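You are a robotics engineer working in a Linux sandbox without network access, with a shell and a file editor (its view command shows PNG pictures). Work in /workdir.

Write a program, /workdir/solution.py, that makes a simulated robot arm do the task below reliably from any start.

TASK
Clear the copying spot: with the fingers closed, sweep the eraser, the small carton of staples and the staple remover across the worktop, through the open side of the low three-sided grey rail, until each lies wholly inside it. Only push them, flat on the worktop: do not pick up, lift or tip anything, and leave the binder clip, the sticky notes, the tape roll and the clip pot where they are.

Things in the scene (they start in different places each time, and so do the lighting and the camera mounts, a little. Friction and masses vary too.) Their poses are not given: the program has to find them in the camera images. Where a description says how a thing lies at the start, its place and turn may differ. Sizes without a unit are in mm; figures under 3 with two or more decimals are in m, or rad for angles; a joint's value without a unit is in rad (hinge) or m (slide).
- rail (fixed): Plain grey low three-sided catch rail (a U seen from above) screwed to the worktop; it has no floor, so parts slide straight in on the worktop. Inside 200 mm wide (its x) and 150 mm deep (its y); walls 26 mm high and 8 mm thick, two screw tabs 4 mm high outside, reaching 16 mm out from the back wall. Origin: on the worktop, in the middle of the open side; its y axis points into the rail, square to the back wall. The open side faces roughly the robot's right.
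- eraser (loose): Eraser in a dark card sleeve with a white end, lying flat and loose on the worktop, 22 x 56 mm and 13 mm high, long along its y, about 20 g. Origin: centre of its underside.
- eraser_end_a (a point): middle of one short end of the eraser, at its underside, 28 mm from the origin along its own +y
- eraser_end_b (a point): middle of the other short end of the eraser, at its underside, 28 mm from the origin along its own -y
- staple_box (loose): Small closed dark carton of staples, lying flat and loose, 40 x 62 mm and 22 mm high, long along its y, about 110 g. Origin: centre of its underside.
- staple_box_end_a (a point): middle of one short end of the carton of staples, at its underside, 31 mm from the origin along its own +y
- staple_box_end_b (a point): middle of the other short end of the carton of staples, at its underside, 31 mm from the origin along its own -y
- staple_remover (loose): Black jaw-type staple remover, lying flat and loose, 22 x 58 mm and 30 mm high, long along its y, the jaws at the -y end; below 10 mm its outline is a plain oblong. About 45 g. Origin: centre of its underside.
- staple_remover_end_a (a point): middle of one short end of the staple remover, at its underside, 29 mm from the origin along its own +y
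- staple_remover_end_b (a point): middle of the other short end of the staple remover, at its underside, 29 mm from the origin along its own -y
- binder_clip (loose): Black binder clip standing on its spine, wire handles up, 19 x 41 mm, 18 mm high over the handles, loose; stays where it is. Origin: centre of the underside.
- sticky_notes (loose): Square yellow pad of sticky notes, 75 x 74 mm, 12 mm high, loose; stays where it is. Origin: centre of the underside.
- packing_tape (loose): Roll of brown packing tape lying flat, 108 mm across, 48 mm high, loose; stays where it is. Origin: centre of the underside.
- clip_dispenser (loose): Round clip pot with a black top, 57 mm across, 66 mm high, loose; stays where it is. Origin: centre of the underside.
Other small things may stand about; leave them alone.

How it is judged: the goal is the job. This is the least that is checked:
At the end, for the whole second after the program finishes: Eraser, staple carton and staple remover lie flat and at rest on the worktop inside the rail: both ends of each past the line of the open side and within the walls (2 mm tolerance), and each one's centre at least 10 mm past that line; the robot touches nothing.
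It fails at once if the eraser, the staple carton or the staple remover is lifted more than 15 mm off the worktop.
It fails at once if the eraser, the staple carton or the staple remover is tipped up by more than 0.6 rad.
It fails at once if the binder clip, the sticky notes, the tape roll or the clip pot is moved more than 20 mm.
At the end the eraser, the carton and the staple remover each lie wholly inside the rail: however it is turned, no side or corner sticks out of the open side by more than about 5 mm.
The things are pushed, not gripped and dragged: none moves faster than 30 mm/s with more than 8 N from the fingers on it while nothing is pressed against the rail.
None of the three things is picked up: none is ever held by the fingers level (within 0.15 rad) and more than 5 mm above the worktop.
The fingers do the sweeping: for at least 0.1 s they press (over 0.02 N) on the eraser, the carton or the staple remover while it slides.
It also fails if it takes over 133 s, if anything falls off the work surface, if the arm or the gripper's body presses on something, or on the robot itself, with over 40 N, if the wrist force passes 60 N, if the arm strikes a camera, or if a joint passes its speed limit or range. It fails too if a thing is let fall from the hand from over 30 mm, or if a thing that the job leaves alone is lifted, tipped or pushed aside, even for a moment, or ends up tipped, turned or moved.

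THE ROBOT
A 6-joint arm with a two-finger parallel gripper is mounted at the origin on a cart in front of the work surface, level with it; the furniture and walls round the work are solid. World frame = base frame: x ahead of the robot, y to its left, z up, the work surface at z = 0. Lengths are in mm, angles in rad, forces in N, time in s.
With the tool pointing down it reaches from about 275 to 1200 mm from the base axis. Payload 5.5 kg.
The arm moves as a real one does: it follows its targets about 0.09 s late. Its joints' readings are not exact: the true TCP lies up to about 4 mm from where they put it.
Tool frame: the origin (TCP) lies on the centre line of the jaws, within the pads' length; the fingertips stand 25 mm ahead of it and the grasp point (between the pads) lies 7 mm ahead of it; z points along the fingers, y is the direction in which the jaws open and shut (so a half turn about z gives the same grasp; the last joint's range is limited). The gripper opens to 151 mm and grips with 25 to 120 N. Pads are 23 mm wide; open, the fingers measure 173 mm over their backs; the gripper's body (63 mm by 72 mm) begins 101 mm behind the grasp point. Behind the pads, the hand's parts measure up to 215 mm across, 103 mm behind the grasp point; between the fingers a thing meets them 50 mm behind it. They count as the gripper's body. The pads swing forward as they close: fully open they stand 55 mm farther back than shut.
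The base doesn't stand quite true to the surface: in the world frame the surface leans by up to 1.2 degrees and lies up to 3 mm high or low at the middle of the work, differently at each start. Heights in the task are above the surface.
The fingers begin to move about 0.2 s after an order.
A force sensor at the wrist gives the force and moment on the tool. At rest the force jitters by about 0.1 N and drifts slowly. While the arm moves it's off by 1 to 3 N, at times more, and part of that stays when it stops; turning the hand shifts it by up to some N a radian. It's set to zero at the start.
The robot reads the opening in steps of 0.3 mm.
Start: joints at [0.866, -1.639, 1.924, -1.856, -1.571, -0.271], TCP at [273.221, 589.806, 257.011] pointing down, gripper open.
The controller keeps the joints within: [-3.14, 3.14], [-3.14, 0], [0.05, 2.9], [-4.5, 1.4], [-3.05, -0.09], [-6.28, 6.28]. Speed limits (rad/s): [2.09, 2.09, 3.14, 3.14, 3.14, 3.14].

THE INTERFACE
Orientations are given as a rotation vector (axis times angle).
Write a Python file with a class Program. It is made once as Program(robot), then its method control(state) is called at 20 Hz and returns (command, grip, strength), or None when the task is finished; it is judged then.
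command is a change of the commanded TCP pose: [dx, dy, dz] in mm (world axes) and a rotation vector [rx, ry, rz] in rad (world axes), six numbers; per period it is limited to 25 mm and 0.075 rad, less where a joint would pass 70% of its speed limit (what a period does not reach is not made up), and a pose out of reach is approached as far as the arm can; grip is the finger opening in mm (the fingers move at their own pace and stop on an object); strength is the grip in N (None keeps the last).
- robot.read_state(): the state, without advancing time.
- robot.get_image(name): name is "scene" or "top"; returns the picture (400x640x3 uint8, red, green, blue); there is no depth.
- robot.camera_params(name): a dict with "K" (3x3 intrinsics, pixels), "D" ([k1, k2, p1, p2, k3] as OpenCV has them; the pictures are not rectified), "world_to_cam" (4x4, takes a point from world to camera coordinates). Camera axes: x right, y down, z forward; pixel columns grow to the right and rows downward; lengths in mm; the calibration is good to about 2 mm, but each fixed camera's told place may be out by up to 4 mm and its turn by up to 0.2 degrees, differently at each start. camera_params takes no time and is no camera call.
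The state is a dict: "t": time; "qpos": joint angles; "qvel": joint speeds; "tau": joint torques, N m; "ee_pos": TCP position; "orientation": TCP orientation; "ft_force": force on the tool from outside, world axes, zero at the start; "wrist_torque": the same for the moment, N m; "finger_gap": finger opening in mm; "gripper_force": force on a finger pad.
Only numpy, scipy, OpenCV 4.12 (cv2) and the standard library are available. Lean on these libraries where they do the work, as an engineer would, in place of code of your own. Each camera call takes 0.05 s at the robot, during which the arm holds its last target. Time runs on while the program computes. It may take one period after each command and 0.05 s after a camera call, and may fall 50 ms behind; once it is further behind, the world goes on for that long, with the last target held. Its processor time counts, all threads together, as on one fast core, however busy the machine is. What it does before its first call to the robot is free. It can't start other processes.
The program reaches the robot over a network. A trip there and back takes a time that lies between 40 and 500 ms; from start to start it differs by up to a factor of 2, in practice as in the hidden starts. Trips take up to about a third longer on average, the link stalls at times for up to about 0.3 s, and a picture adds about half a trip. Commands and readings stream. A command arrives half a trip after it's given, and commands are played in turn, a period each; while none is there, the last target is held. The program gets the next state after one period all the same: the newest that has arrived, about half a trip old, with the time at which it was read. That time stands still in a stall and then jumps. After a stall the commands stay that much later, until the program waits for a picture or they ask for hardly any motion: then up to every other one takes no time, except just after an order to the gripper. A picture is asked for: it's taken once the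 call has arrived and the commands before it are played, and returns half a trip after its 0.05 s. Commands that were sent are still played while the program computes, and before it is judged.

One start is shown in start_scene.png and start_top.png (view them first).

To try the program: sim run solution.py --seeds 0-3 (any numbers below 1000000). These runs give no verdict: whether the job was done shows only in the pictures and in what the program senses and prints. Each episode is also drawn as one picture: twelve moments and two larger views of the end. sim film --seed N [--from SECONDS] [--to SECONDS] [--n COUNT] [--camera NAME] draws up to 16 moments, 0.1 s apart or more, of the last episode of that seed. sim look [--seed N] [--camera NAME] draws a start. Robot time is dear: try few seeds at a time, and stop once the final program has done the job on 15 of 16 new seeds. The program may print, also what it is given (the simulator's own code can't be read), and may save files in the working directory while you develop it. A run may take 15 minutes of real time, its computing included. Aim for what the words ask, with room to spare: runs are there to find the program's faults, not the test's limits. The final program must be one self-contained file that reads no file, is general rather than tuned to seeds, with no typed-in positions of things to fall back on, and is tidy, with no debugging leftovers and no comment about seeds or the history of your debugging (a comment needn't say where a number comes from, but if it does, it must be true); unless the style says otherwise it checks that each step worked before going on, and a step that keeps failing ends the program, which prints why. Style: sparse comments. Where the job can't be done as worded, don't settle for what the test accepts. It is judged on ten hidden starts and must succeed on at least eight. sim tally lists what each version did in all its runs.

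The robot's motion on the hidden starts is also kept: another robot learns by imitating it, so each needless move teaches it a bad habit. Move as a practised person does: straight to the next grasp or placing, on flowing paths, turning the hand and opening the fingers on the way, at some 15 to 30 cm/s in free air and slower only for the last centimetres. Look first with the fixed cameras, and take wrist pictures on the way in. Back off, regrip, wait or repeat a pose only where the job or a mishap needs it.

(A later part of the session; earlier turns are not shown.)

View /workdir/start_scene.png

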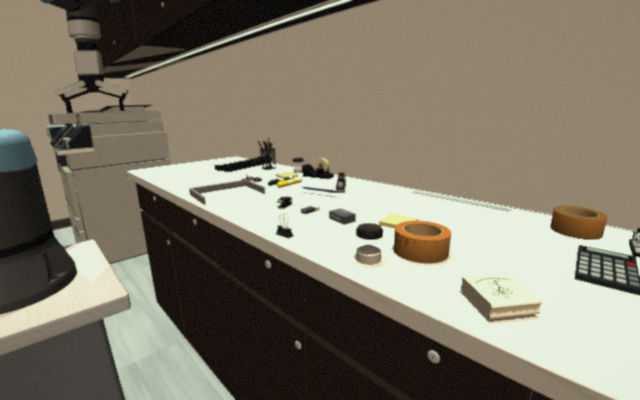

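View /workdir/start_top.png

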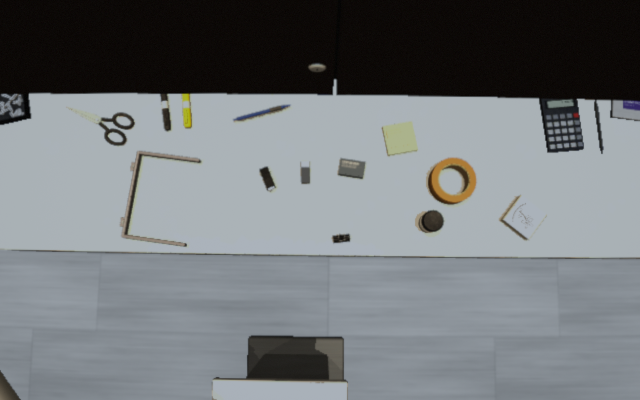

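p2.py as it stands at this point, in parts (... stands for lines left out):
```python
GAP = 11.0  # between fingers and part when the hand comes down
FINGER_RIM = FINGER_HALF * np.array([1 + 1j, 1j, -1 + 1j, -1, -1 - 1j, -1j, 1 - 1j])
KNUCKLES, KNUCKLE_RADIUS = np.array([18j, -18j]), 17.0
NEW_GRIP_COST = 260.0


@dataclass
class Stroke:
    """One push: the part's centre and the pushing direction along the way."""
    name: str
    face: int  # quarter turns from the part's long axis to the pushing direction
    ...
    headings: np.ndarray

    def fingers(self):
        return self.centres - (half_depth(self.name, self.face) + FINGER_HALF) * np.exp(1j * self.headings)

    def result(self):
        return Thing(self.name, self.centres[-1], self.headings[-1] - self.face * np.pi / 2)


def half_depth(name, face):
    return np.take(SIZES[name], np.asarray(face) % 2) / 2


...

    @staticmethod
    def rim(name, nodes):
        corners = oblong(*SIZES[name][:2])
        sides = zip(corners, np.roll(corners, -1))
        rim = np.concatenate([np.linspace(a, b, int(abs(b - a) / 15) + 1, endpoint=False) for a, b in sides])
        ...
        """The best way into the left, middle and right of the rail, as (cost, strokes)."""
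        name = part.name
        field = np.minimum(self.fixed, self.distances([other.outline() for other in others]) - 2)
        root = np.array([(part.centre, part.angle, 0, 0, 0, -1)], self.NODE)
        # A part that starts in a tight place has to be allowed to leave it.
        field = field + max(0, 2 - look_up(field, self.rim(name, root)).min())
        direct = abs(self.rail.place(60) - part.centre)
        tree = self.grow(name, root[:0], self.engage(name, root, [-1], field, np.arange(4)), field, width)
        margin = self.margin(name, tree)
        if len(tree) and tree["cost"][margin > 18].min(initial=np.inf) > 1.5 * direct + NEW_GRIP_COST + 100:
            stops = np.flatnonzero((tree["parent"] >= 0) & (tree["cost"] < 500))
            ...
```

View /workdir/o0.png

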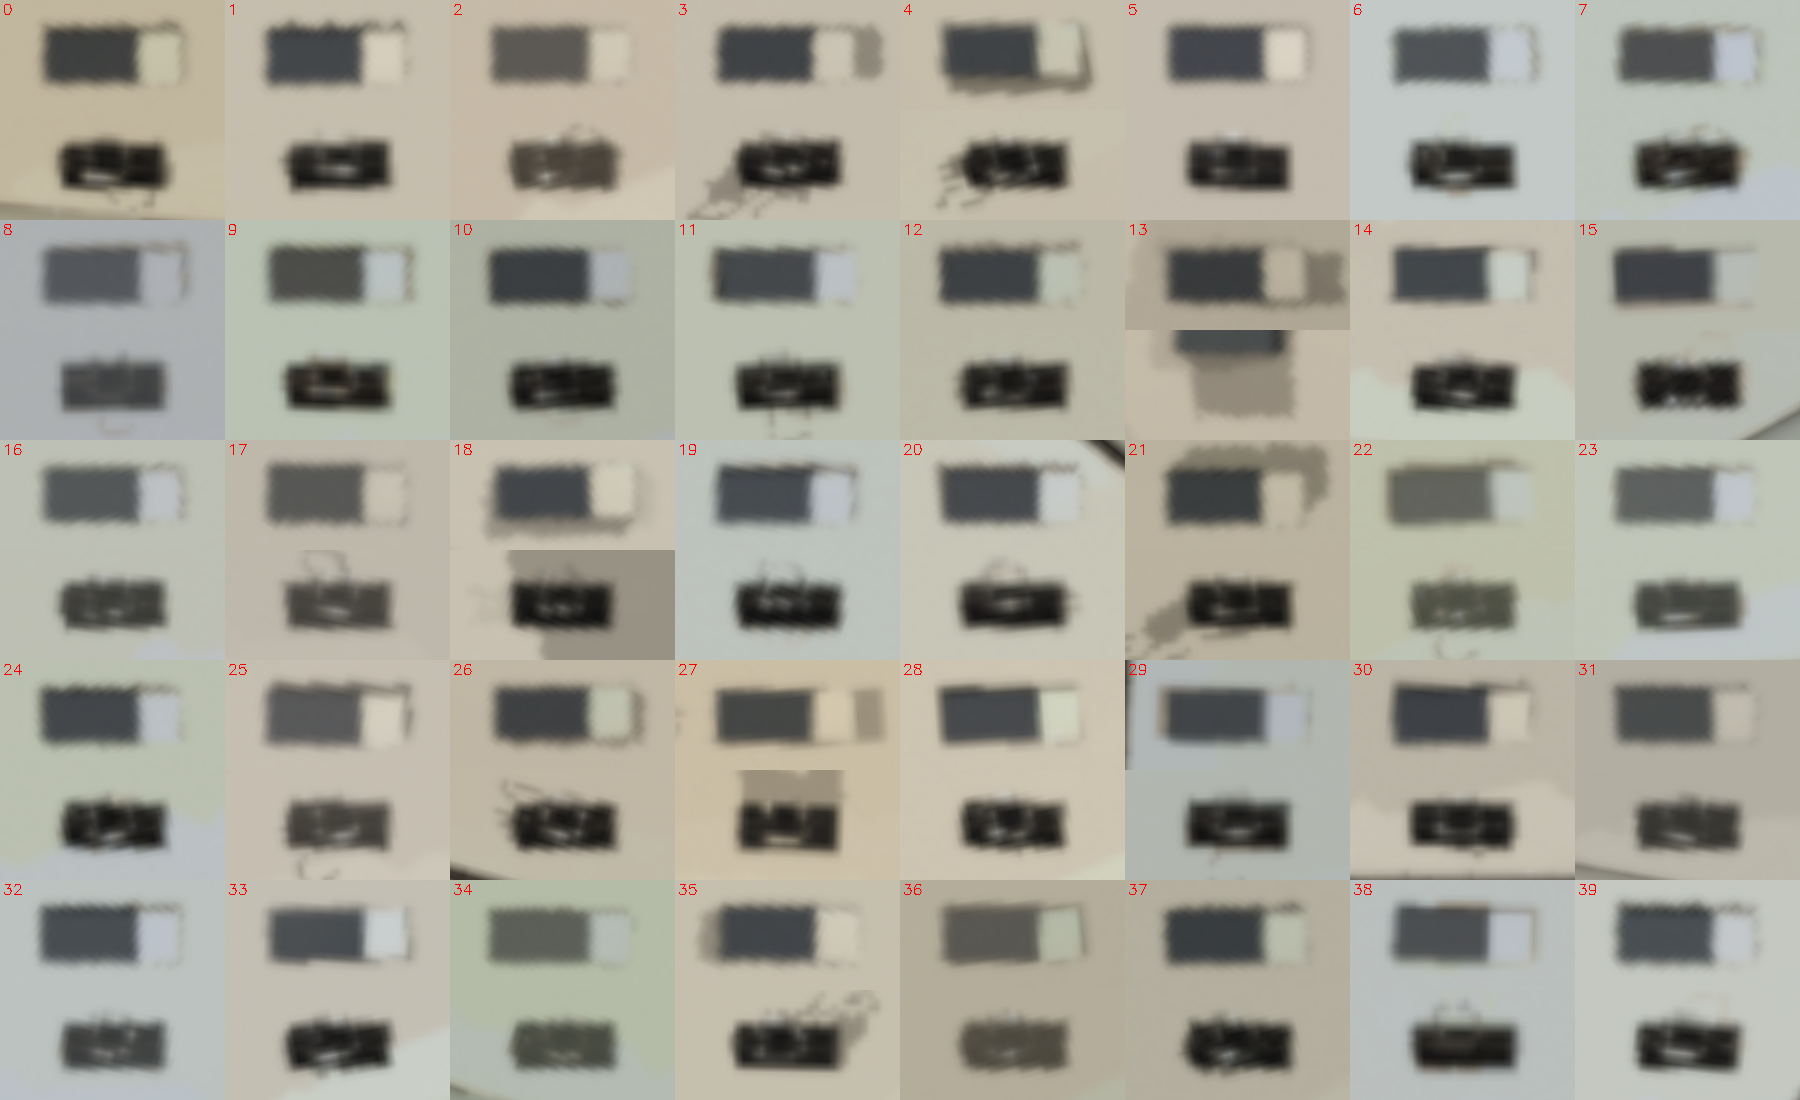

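```bash
cd /workdir; python3 - <<'E'
import pickle,cv2,glob
from pp import *
F=sorted(glob.glob('data/*.pkl'));o=[]
for k in (13,18,27):
    d=pickle.load(open(F[k],'rb'));o.append(np.hstack([cv2.resize(d['top'][0][80:280,90:490],None,fx=2.4,fy=2.4),cv2.resize(d['scene'][0][120:320,130:530],None,fx=2.4,fy=2.4)]))
cv2.imwrite('/workdir/o0.png',np.vstack(o)[...,::-1])
E
```

View /workdir/o0.png

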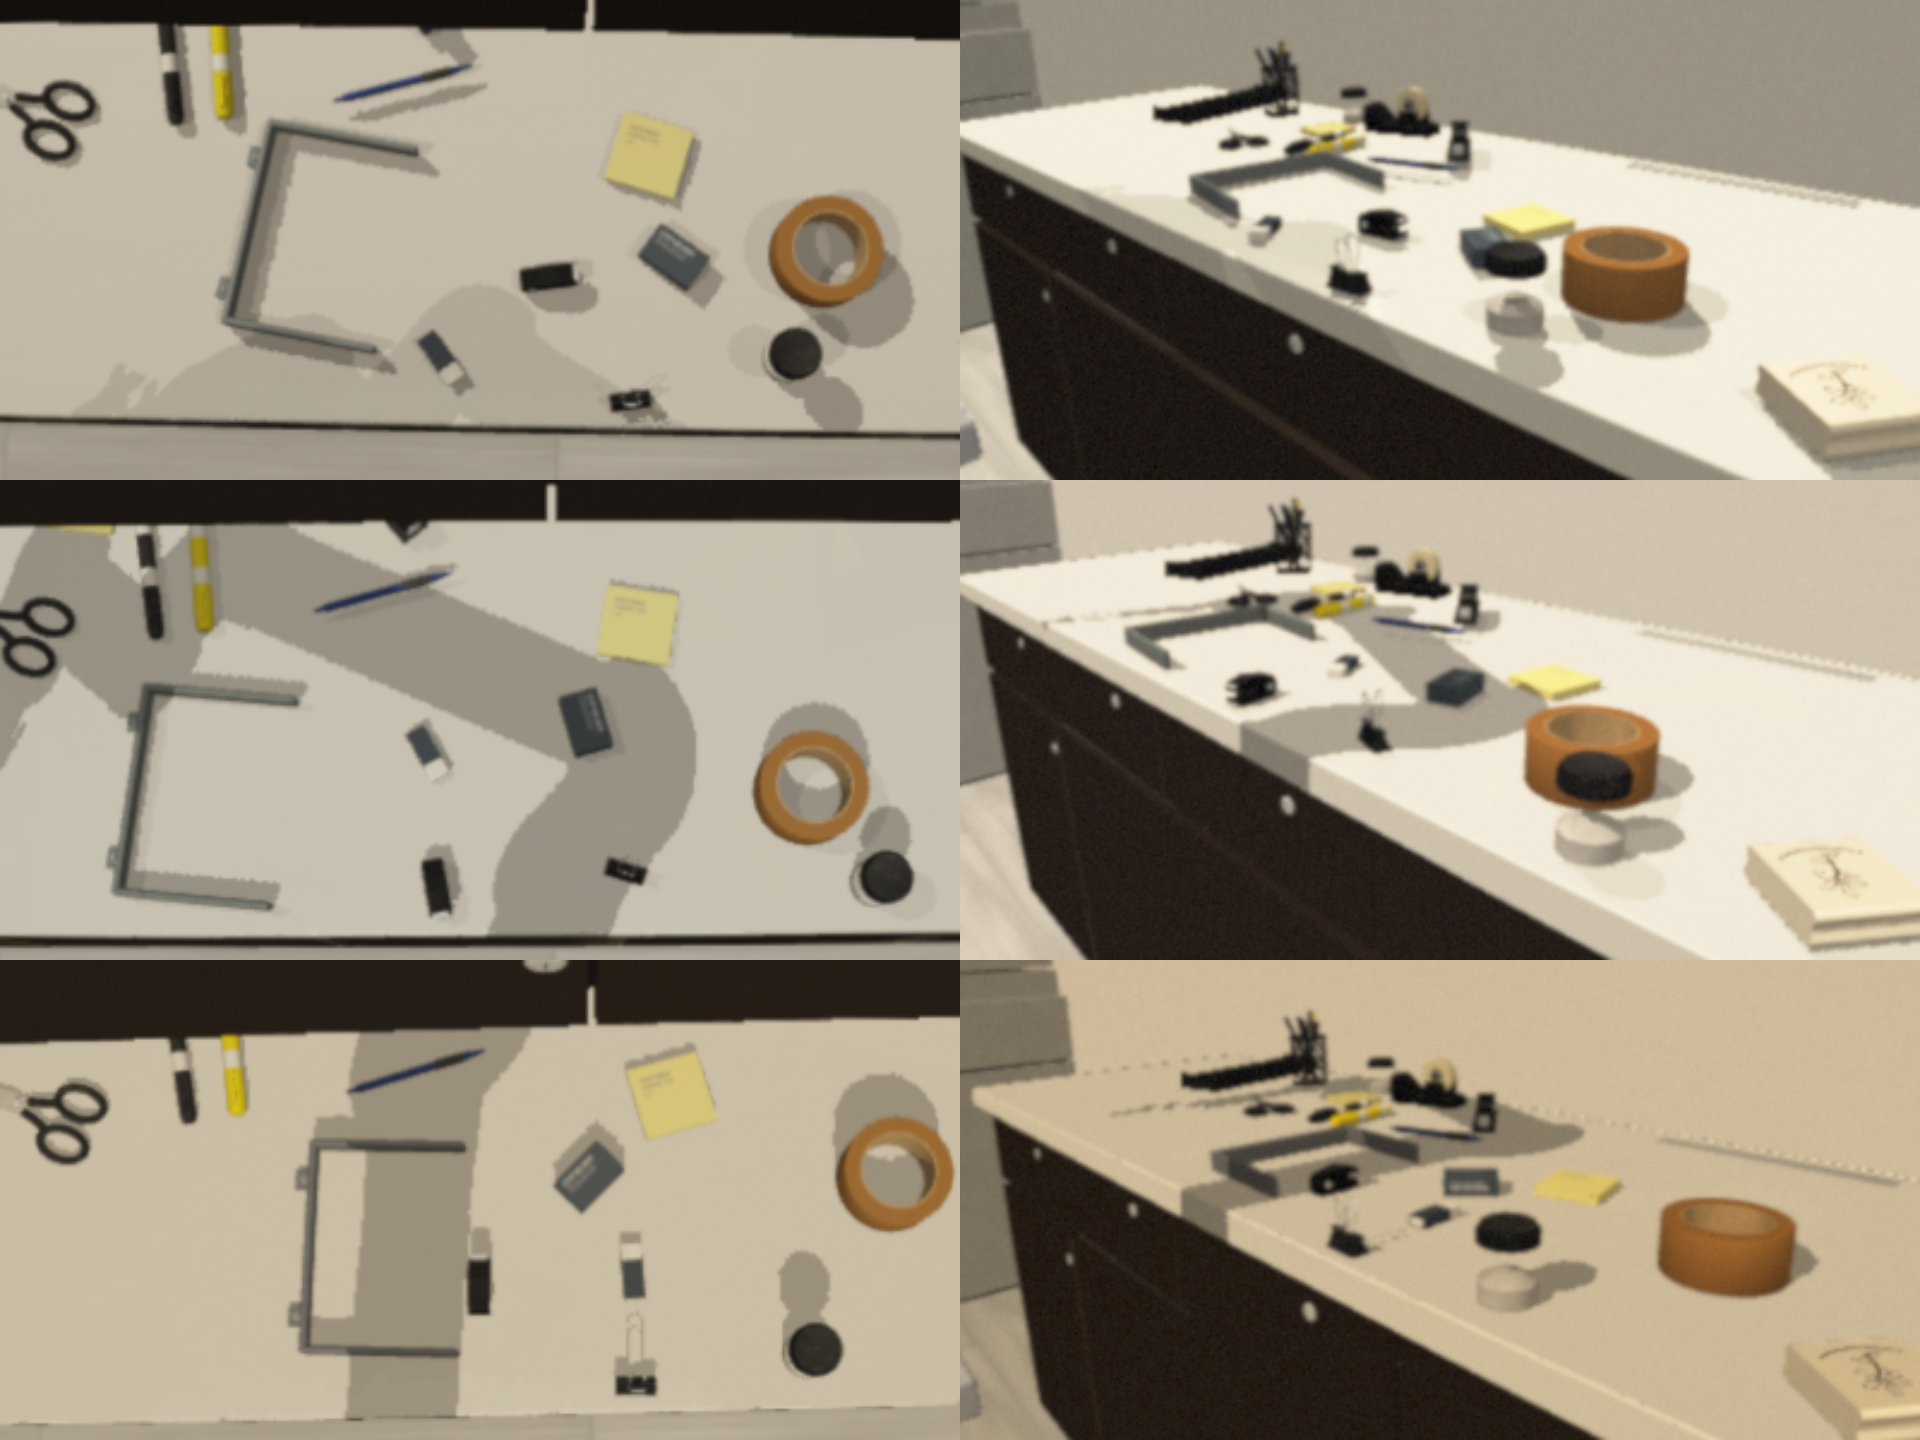

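```bash
cd /workdir; python3 - <<'E'
def rep(s,a,b):
    assert a in s,a
    return s.replace(a,b)
def between(s,a,b,new):
    i=s.index(a);j=s.index(b,i);return s[:i]+new+s[j:]
s=open('p1.py').read()
s=rep(s,'''"clip": (41, 19, 18), "notes": (75, 74, 12)}''','''"clip": (41, 19, 18), "pot": (57, 57, 66), "notes": (75, 74, 12)}''')
s=rep(s,'''"eraser": 38, "clip": 41}''','''"eraser": 38}''')
s=rep(s,"POT_RADIUS, POT_LID_HEIGHT = 28.5, 58","POT_LID_DEPTH = 16")
s=between(s,"def warmth(","class Worktop",'''def warmth(tone):
    """High on yellow and orange, zero on the worktop and in shadows."""
    return np.clip(1 - tone[..., 2] / (tone[..., 1] + 1e-3), 0, 1).astype(np.float32)


def lit_colour(image, uv):
    """The worktop's colour outside shadows, from samples most of which fall on it."""
    colours = sample(image, uv[None])[0].astype(np.float32)
    brightness = colours.sum(1)
    return np.median(colours[brightness >= 0.9 * np.percentile(brightness, 85)], 0)


''')
s=between(s,"        view = camera.rectify(image)\n","    def find_rail",'''        view = camera.rectify(image)
        self.rail = self.find_rail(view.mean(2))
        self.samples = xyz(self.rail.place(np.add.outer(np.arange(-400, 140, 10), 10j * np.arange(-8, 9))).ravel(), 0)
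        self.refine_rail(image)
        tone = self.tone(image)
        self.front, self.back = self.find_edges(tone.mean(2))
        self.on_top = np.zeros(MAP_SHAPE, np.uint8)
        self.on_top[int(self.front - MAP_ORIGIN.real) + 3:int(self.back - MAP_ORIGIN.real) - 3] = 1
        for wall in self.rail.walls(3):
            paint(self.on_top, wall, 0)
        found = self.find_things(tone, PARTS + ("clip", "pot"))
        self.parts = {name: found[name] for name in PARTS if name in found}
        self.notes = self.tape = None
        self.tall = [found["clip"].outline(2)] if "clip" in found else []
        if "pot" in found:
            self.tall.append(circle(found["pot"].centre, SIZES["pot"][0] / 2 + 1))
        self.find_obstacles(tone, found.values())
        for outline in self.tall:
            paint(self.on_top, outline, 0)

    def tone(self, image):
        """The map in colours relative to the worktop's."""
        return self.camera.rectify(image / lit_colour(image, self.camera.project(self.samples)))

''')
s=rep(s,'''        grey = image.astype(np.float32).mean(2)
        feature = darkness(grey / np.median(sample(grey, self.camera.project(xyz(from_cells(self.bare_cells), 0)))))
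''','''        feature = darkness((image / lit_colour(image, self.camera.project(self.samples))).mean(2))
''')
s=between(s,"    def find_edges","    def find_things",'''    def find_edges(self, grey):
        """The x of the worktop's front edge, and of the line behind which the wall cupboard hides it."""
        level = np.log(grey[:, ::8] + 0.05)
        rise = np.median(level[6:] - level[:-6], 1)
        middle = int(to_cells(self.rail.centre)[1])
        return MAP_ORIGIN.real + 3 + np.array([rise[:middle].argmax(), middle + rise[middle:].argmin()])

''')
s=between(s,"    def judge(","    def look_again",'''    def judge(self, name, contour, tone):
        """How badly a dark blob fits the named thing, and the thing's pose if it is that."""
        centre, angle, length, width = bounding_oblong(contour)
        full, breadth, height = SIZES[name]
        dark = DARK_LENGTH.get(name, full)
        bottom, fill = (height - POT_LID_DEPTH, np.pi / 4) if name == "pot" else (0, 1)
        lean = 0.8 * (self.camera.slide(centre, height, bottom) - centre) * np.exp(-1j * angle)
        grown = 1 + bottom / self.camera.eye[2]
        misfit = np.hypot(length + 1 - grown * dark - abs(lean.real), width + 1 - grown * breadth - abs(lean.imag))
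        if misfit > 12:
            return np.inf, None

        def patch(along, across):
            return sample(tone, to_cells(centre + np.exp(1j * angle) * np.add.outer(along, 1j * np.array(across))))

        body = patch(np.arange(-13, 14, 2), [-5, -2, 0, 2, 5]).mean(2)
        misfit += 15 * abs(fill - cv2.contourArea(contour) / (length * width)) + 80 * max(0, np.median(body) - 0.56)
        # The dark body is not the whole thing: the eraser has a white end, the remover a notch with bright jaws.
        ends = [0, 0]
        if name == "eraser":
            spans = np.outer((1, -1), length / 2 + np.arange(5, 14, 2))
            ends = [(patch(span, [-6, -3, 0, 3, 6]).mean((0, 1)) / patch(span, [-15, -13, -11, 11, 13, 15]).mean((0, 1))
                     - 1) @ (0.2, 0.3, 0.5) for span in spans]
            misfit += 40 * body.std() + 1.5 * (max(ends) < 0.015)
        elif name == "remover":
            spans = np.outer((1, -1), length / 2 + np.arange(-2, 4))
            ends = [patch(span, [-4, -2, 0, 2, 4]).mean() - patch(span, [-10, -9, 9, 10]).mean() for span in spans]
        self.contrast = ends
        angle += np.pi * (ends[1] > ends[0])
        centre = self.camera.slide(centre, MAP_HEIGHT, (bottom + height) / 2) + np.exp(1j * angle) * (full - dark) / 2
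        return misfit, Thing(name, centre, angle)

''')
s=s.replace("self.normalise(self.camera.rectify(image))","self.tone(image)")
s=rep(s,"        tone = self.tone(image)\n        return self.find_things(tone, PARTS)","        return self.find_things(self.tone(image), PARTS)")
s=between(s,"    def find_obstacles","class Calibration",'''    def find_obstacles(self, tone, known):
        """The notes, the tape, and whatever else is coloured or dark."""
        free = self.on_top.copy()
        for outline in self.rail.walls(8) + [thing.outline(7) for thing in known if thing.name != "pot"]:
            paint(free, outline, 0)
        grey, warm = tone.mean(2), warmth(tone) > 0.14
        for mask in (warm & (grey > 0.25), grey < 0.52):
            mask = cv2.morphologyEx(np.uint8(mask & (free > 0)), cv2.MORPH_OPEN, np.ones((3, 3)))
            for contour in blobs(mask, 80):
                centre, angle, length, width = bounding_oblong(contour)
                fill = cv2.contourArea(contour) / (length * width)
                hull = from_cells(cv2.convexHull(contour)[:, 0])
                if 68 < width and length < 85 and fill > 0.88:
                    self.notes = Thing("notes", self.camera.slide(centre, MAP_HEIGHT, SIZES["notes"][2] / 2), angle)
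                elif 100 < width and length < 135 and 0.72 < fill < 0.85:
                    self.tape = self.camera.slide(centre, MAP_HEIGHT, TAPE_HEIGHT / 2)
                    self.tall.append(circle(self.tape, TAPE_RADIUS))
                else:
                    self.tall.append(hull)
                paint(free, hull, 0)


''')
s=between(s,"        bare = sample(scene_image","        self.backdrop","        self.white = lit_colour(scene_image, scene.project(worktop.samples))\n")
s=rep(s,"np.minimum(warmth(self.backdrop) * 2.5, 1)","np.minimum(warmth(self.backdrop) * 3, 1)")
open('p1.py','w').write(s)

s=open('p2.py').read()
s=rep(s,"NEW_GRIP_COST = 260.0\n","NEW_GRIP_COST = 260.0\nBALANCE = {\"remover\": -7.0, \"carton\": 0.0, \"eraser\": 0.0}  # along the part; the remover's hinge end is the heavy one\n")
s=rep(s,"the part's centre and the","the part's balance point and the")
s=rep(s,"        return Thing(self.name, self.centres[-1], self.headings[-1] - self.face * np.pi / 2)","""        angle = self.headings[-1] - self.face * np.pi / 2
        return Thing(self.name, self.centres[-1] - BALANCE[self.name] * np.exp(1j * angle), angle)""")
s=rep(s,"    return np.take(SIZES[name], np.asarray(face) % 2) / 2","""    length, width, _ = SIZES[name]
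    return np.array([length / 2 + BALANCE[name], width / 2, length / 2 - BALANCE[name], width / 2])[face]""")
s=rep(s,"corners = oblong(*SIZES[name][:2])","corners = oblong(*SIZES[name][:2]) - BALANCE[name]")
s=rep(s,"[(part.centre, part.angle,","[(part.place(BALANCE[name]), part.angle,")
s=s.replace("half_depth","face_depth").replace("NEW_GRIP_COST","NEW_STROKE_COST")
open('p2.py','w').write(s)
E
cat > t8.py <<'E'
from t2 import *
np.set_printoptions(suppress=True,precision=2,linewidth=200)
O=[];RES=[]
orig=Worktop.judge
for i,f in enumerate(sorted(glob.glob('data/*.pkl'))):
    d=pickle.load(open(f,'rb'));top,sc=Camera.from_params(d['top_p']),Camera.from_params(d['scene_p']);C={}
    def j(s,name,contour,tone):
        m,t=orig(s,name,contour,tone)
        if m<C.get(name,(99,))[0]:C[name]=(m,abs(np.subtract(*s.contrast)))
        return m,t
    Worktop.judge=j
    t=time.process_time();w=Worktop(top,d['top'][0]);c=Calibration(top,sc,w,d['scene'][0]);t1=time.process_time();P=Planner(w);plan=P.plan(w.parts)
    r=sc.corrected(c.errors[6:12]).project(c.locate(np.array([l[0] for l in c.landmarks]),c.errors))-[l[1] for l in c.landmarks]
    if len(r)==7:RES.append(r)
    print(i,'%.1f %.1f'%(t1-t,time.process_time()-t1),w.front,w.back,'rail%.2f'%w.rail_score,'ends %.2f %.2f'%(C['eraser'][1],C['remover'][1]),[[float(x[0]) for x in m] for n,m in w.misfits.items()],bool(w.notes),bool(w.tape),len(r),'%.1f'%abs(r[:,1]).max(),round(P.cost),''.join(s.name[0]+str(s.face) for s in plan))
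    v=np.ascontiguousarray(top.rectify(d['top'][0]).astype(np.uint8))
    def pl(ol,col,cl=True):cv2.polylines(v,[np.rint(to_cells(ol)*8).astype(np.int32)],cl,col,1,cv2.LINE_AA,3)
    for x in w.tall+w.rail.walls()+([w.notes.outline()] if w.notes else []):pl(x,(255,0,255))
    for s,col in zip(plan,[(255,0,0),(0,150,0),(0,0,255),(255,128,0),(0,255,255),(0,0,0)]):
        pl(s.centres,col,False);pl(s.result().outline(),col);pl(w.parts[s.name].outline(),col)
        pl(s.fingers()[0]+np.exp(1j*s.headings[0])*(oblong(23,23)-GAP),col)
    v=cv2.resize(v[130:530,170:1070][::-1,::-1],None,fx=.7,fy=.7,interpolation=cv2.INTER_AREA);cv2.putText(v,str(i),(2,270),0,.7,(255,0,0));O.append(v)
RES=np.array(RES);print(RES.mean(0).T,RES.std(0).T)
O+=[O[0]*0]*(-len(O)%15)
for j in range(len(O)//15):cv2.imwrite(f'o{j}.png',np.vstack([np.hstack(O[15*j+i:15*j+i+3]) for i in range(0,15,3)])[...,::-1])
E
OPENBLAS_NUM_THREADS=1 python3 t8.py
```

View /workdir/o0.png

View /workdir/o1.png

View /workdir/o2.png

```text
0 1.4 1.1 445.0 838.0 rail0.31 ends 0.13 0.26 [[2.8, 9.4], [2.2, 14.1], [2.2, 13.2], [2.6, 19.7], [8.7]] True True 7 1.5 585 e3c0r3
1 1.4 1.5 449.0 851.0 rail0.28 ends 0.14 0.33 [[2.6, 8.9], [1.7], [2.5, 12.5], [2.5, 14.2], [4.7]] True True 7 1.6 1061 e1c0c1r3
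2 1.4 1.0 446.0 846.0 rail0.29 ends 0.09 0.13 [[3.1, 9.5], [1.7, 14.9], [1.8, 11.6], [3.4, 14.4], [7.2]] True True 7 0.5 201 r1e1c1
3 1.4 1.0 438.0 856.0 rail0.23 ends 0.07 0.16 [[2.0, 7.2], [1.7, 14.9], [2.9, 10.0], [2.4, 12.1], [5.3]] True True 7 1.0 394 c3r1e3
4 1.2 1.1 448.0 857.0 rail0.27 ends 0.15 0.30 [[3.2, 10.0], [3.2], [4.5, 12.7], [3.6], [7.8]] True True 7 0.4 596 r1e3c2c3
5 1.4 0.7 446.0 840.0 rail0.29 ends 0.16 0.31 [[2.0, 7.8], [1.1, 14.8], [1.5, 9.4], [1.8, 14.4], [6.8]] True True 7 1.5 405 c0r1e3
6 1.4 1.2 442.0 836.0 rail0.29 ends 0.05 0.11 [[3.3, 9.3], [1.6, 52.2], [2.3, 11.1], [2.0, 13.8], [5.8]] True True 7 0.8 653 r3e3c0c1
7 1.6 1.3 442.0 856.0 rail0.30 ends 0.09 0.16 [[3.1, 10.0], [0.8, 14.7], [2.2, 12.1], [2.9], [7.3]] True True 7 0.5 229 c1e3r1
8 1.2 4.4 446.0 850.0 rail0.29 ends 0.07 0.13 [[1.7, 9.1], [4.4, 14.8], [2.4, 7.6], [1.9], [6.6]] True True 7 0.4 481 e2r1c3
9 1.0 0.5 442.0 862.0 rail0.28 ends 0.07 0.27 [[2.3, 8.8], [1.5, 14.5], [2.0, 7.4], [2.4, 9.4], [8.8]] True True 7 1.9 187 e3r3c1
10 1.0 1.0 448.0 844.0 rail0.31 ends 0.10 0.30 [[2.3, 9.0], [1.2, 14.2], [1.6, 11.1], [2.9], [6.7]] True True 7 0.6 217 c1r1e1
11 1.1 0.6 448.0 870.0 rail0.31 ends 0.09 0.15 [[2.6, 9.6], [2.5, 14.2], [3.1, 7.5], [1.9, 8.9], [8.2]] True True 7 0.5 133 c1e1r1
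12 1.3 1.2 448.0 845.0 rail0.29 ends 0.12 0.30 [[1.9, 9.0], [2.0, 52.3], [1.5, 11.5], [2.6], [5.1]] True True 7 1.9 627 c2c1e1r1
13 0.9 0.5 446.0 861.0 rail0.19 ends 0.15 0.30 [[2.9, 9.3], [1.9, 12.8], [2.4, 11.5], [2.4, 15.6], [6.1]] True True 7 0.4 469 r1e2c1
14 1.3 2.0 440.0 864.0 rail0.29 ends 0.09 0.11 [[2.8, 9.0], [1.7, 14.2], [1.6, 9.3], [2.3, 13.0], [10.6]] True True 7 1.5 732 e1c0r2r1
15 1.0 0.5 443.0 838.0 rail0.31 ends 0.07 0.21 [[4.4, 8.6], [1.2], [1.9, 10.9], [2.7, 14.3], [5.4]] True True 7 0.4 294 c3e1r3
16 1.3 0.7 451.0 833.0 rail0.30 ends 0.08 0.20 [[3.3, 9.1], [1.7], [1.9, 9.2], [2.3, 13.2], [11.0]] True True 7 1.3 275 r1e3c3
17 1.3 1.1 440.0 857.0 rail0.27 ends 0.08 0.33 [[3.2, 8.9], [2.4], [2.3, 11.3], [2.8, 12.7], [6.1]] True True 7 0.5 278 r1c3e3
18 1.3 1.0 439.0 871.0 rail0.24 ends 0.18 0.28 [[2.8, 6.9], [1.5, 34.5], [3.5, 8.0], [2.3, 7.2], [6.7]] True True 7 1.1 155 e3r3c1
19 1.1 0.6 446.0 837.0 rail0.29 ends 0.06 0.31 [[2.6, 8.8], [1.4, 13.7], [3.5, 12.4], [3.0, 24.1], [8.1]] True True 7 1.9 695 e3r1c0
20 1.2 1.1 444.0 852.0 rail0.31 ends 0.10 0.30 [[4.1, 8.6], [1.7, 14.4], [3.4, 13.8], [4.2, 14.3], [6.9]] True True 7 2.1 799 c1r1e2
21 1.4 1.2 437.0 852.0 rail0.27 ends 0.21 0.26 [[3.2, 7.9], [1.6, 16.1], [2.3, 10.0], [3.1, 15.3], [4.7]] True True 7 0.9 368 r2e1c1
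22 1.3 1.2 442.0 864.0 rail0.29 ends 0.14 0.21 [[2.5, 9.9], [3.2], [2.6, 8.8], [2.3, 5.7], [3.8]] True True 7 1.6 737 e1r1c1c0
23 1.3 1.3 445.0 843.0 rail0.30 ends 0.08 0.24 [[2.8, 9.5], [2.7, 15.0], [2.9, 11.1], [2.4, 28.1], [5.9]] True True 7 0.9 559 c1r3e2
24 1.3 0.8 448.0 856.0 rail0.30 ends 0.09 0.28 [[3.2, 7.3], [2.5, 14.6], [2.1, 11.8], [2.6], [7.0]] True True 7 1.4 299 r2c3e1
25 1.4 1.5 451.0 840.0 rail0.29 ends 0.09 0.16 [[3.5, 7.3], [1.3], [2.4, 10.5], [2.4], [10.4]] True True 7 0.5 615 r1e2c0
26 1.3 1.7 444.0 856.0 rail0.28 ends 0.11 0.32 [[3.3, 8.5], [1.5], [3.0, 12.5], [3.3, 13.8], [6.7]] True True 7 1.8 715 e3c3r2r1
27 1.4 1.0 445.0 840.0 rail0.28 ends 0.08 0.23 [[2.6, 7.7], [1.1, 41.8], [1.5, 10.3], [2.8, 13.2], [5.3]] True True 7 0.2 603 r1e1c3c0
28 1.0 1.0 451.0 856.0 rail0.30 ends 0.11 0.33 [[2.3, 10.0], [1.5, 13.6], [2.4, 11.2], [2.5], [5.6]] True True 7 0.6 719 c1r1e3
29 1.3 1.0 445.0 860.0 rail0.29 ends 0.06 0.14 [[2.1, 9.4], [1.0, 51.3], [2.4, 10.2], [2.1, 6.4], [4.6]] True True 7 0.4 260 c1e1r1
30 1.3 1.1 439.0 861.0 rail0.31 ends 0.14 0.34 [[3.3, 9.8], [2.0, 14.2], [2.4, 8.9], [2.5, 7.5], [8.3]] True True 7 1.5 806 r2e3c0
31 1.2 1.0 447.0 838.0 rail0.29 ends 0.10 0.30 [[4.2, 8.7], [1.5], [1.7, 10.6], [2.7, 15.2], [5.8]] True True 7 2.1 726 e1c1r2
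32 1.3 1.2 444.0 850.0 rail0.31 ends 0.07 0.20 [[3.3, 9.2], [1.6, 18.9], [2.9, 10.3], [2.6, 13.8], []] True True 7 0.6 372 c1r1e3
33 1.3 1.8 444.0 859.0 rail0.30 ends 0.12 0.29 [[2.8, 9.6], [2.3], [2.5, 12.3], [2.9, 12.2], [4.8]] True True 7 0.8 452 c3e3r2
34 1.3 1.1 443.0 832.0 rail0.29 ends 0.07 0.30 [[4.3, 9.5], [2.1], [1.9, 9.2], [3.1], [5.7]] True True 7 0.9 414 r3e1c3
35 1.5 1.1 443.0 828.0 rail0.27 ends 0.16 0.16 [[1.6, 7.3], [1.5, 14.6], [3.2, 11.3], [3.3, 13.5], [6.7]] True True 7 0.4 352 c1e3r1
36 1.4 1.1 440.0 861.0 rail0.30 ends 0.10 0.19 [[3.3, 8.7], [1.9], [2.2, 9.2], [2.7, 7.6], [5.6]] True True 7 0.5 438 c3r3e3
37 1.5 1.0 443.0 868.0 rail0.29 ends 0.14 0.14 [[3.7, 9.8], [3.6], [1.9, 10.0], [3.0, 6.0], [1.4]] True True 7 2.1 420 e1c1r3
38 1.5 0.8 439.0 842.0 rail0.29 ends 0.05 0.22 [[2.2, 8.3], [2.9, 52.6], [1.5, 10.0], [3.0, 13.5], [4.4]] True True 7 0.5 302 e1c3r1
39 1.4 1.4 445.0 848.0 rail0.30 ends 0.07 0.30 [[2.6, 9.2], [1.7, 16.1], [2.7, 11.7], [2.4, 13.8], [7.9]] True True 7 2.2 762 e3c3r2r3
[[-0.08  0.58 -0.25 -0.35 -0.44 -0.19  0.81]
 [-0.02  0.16  0.1  -0.37 -0.68 -0.06  0.04]] [[0.21 0.43 0.27 0.65 0.52 0.3  0.7 ]
 [0.13 0.27 0.21 0.49 0.89 0.22 0.14]]
```

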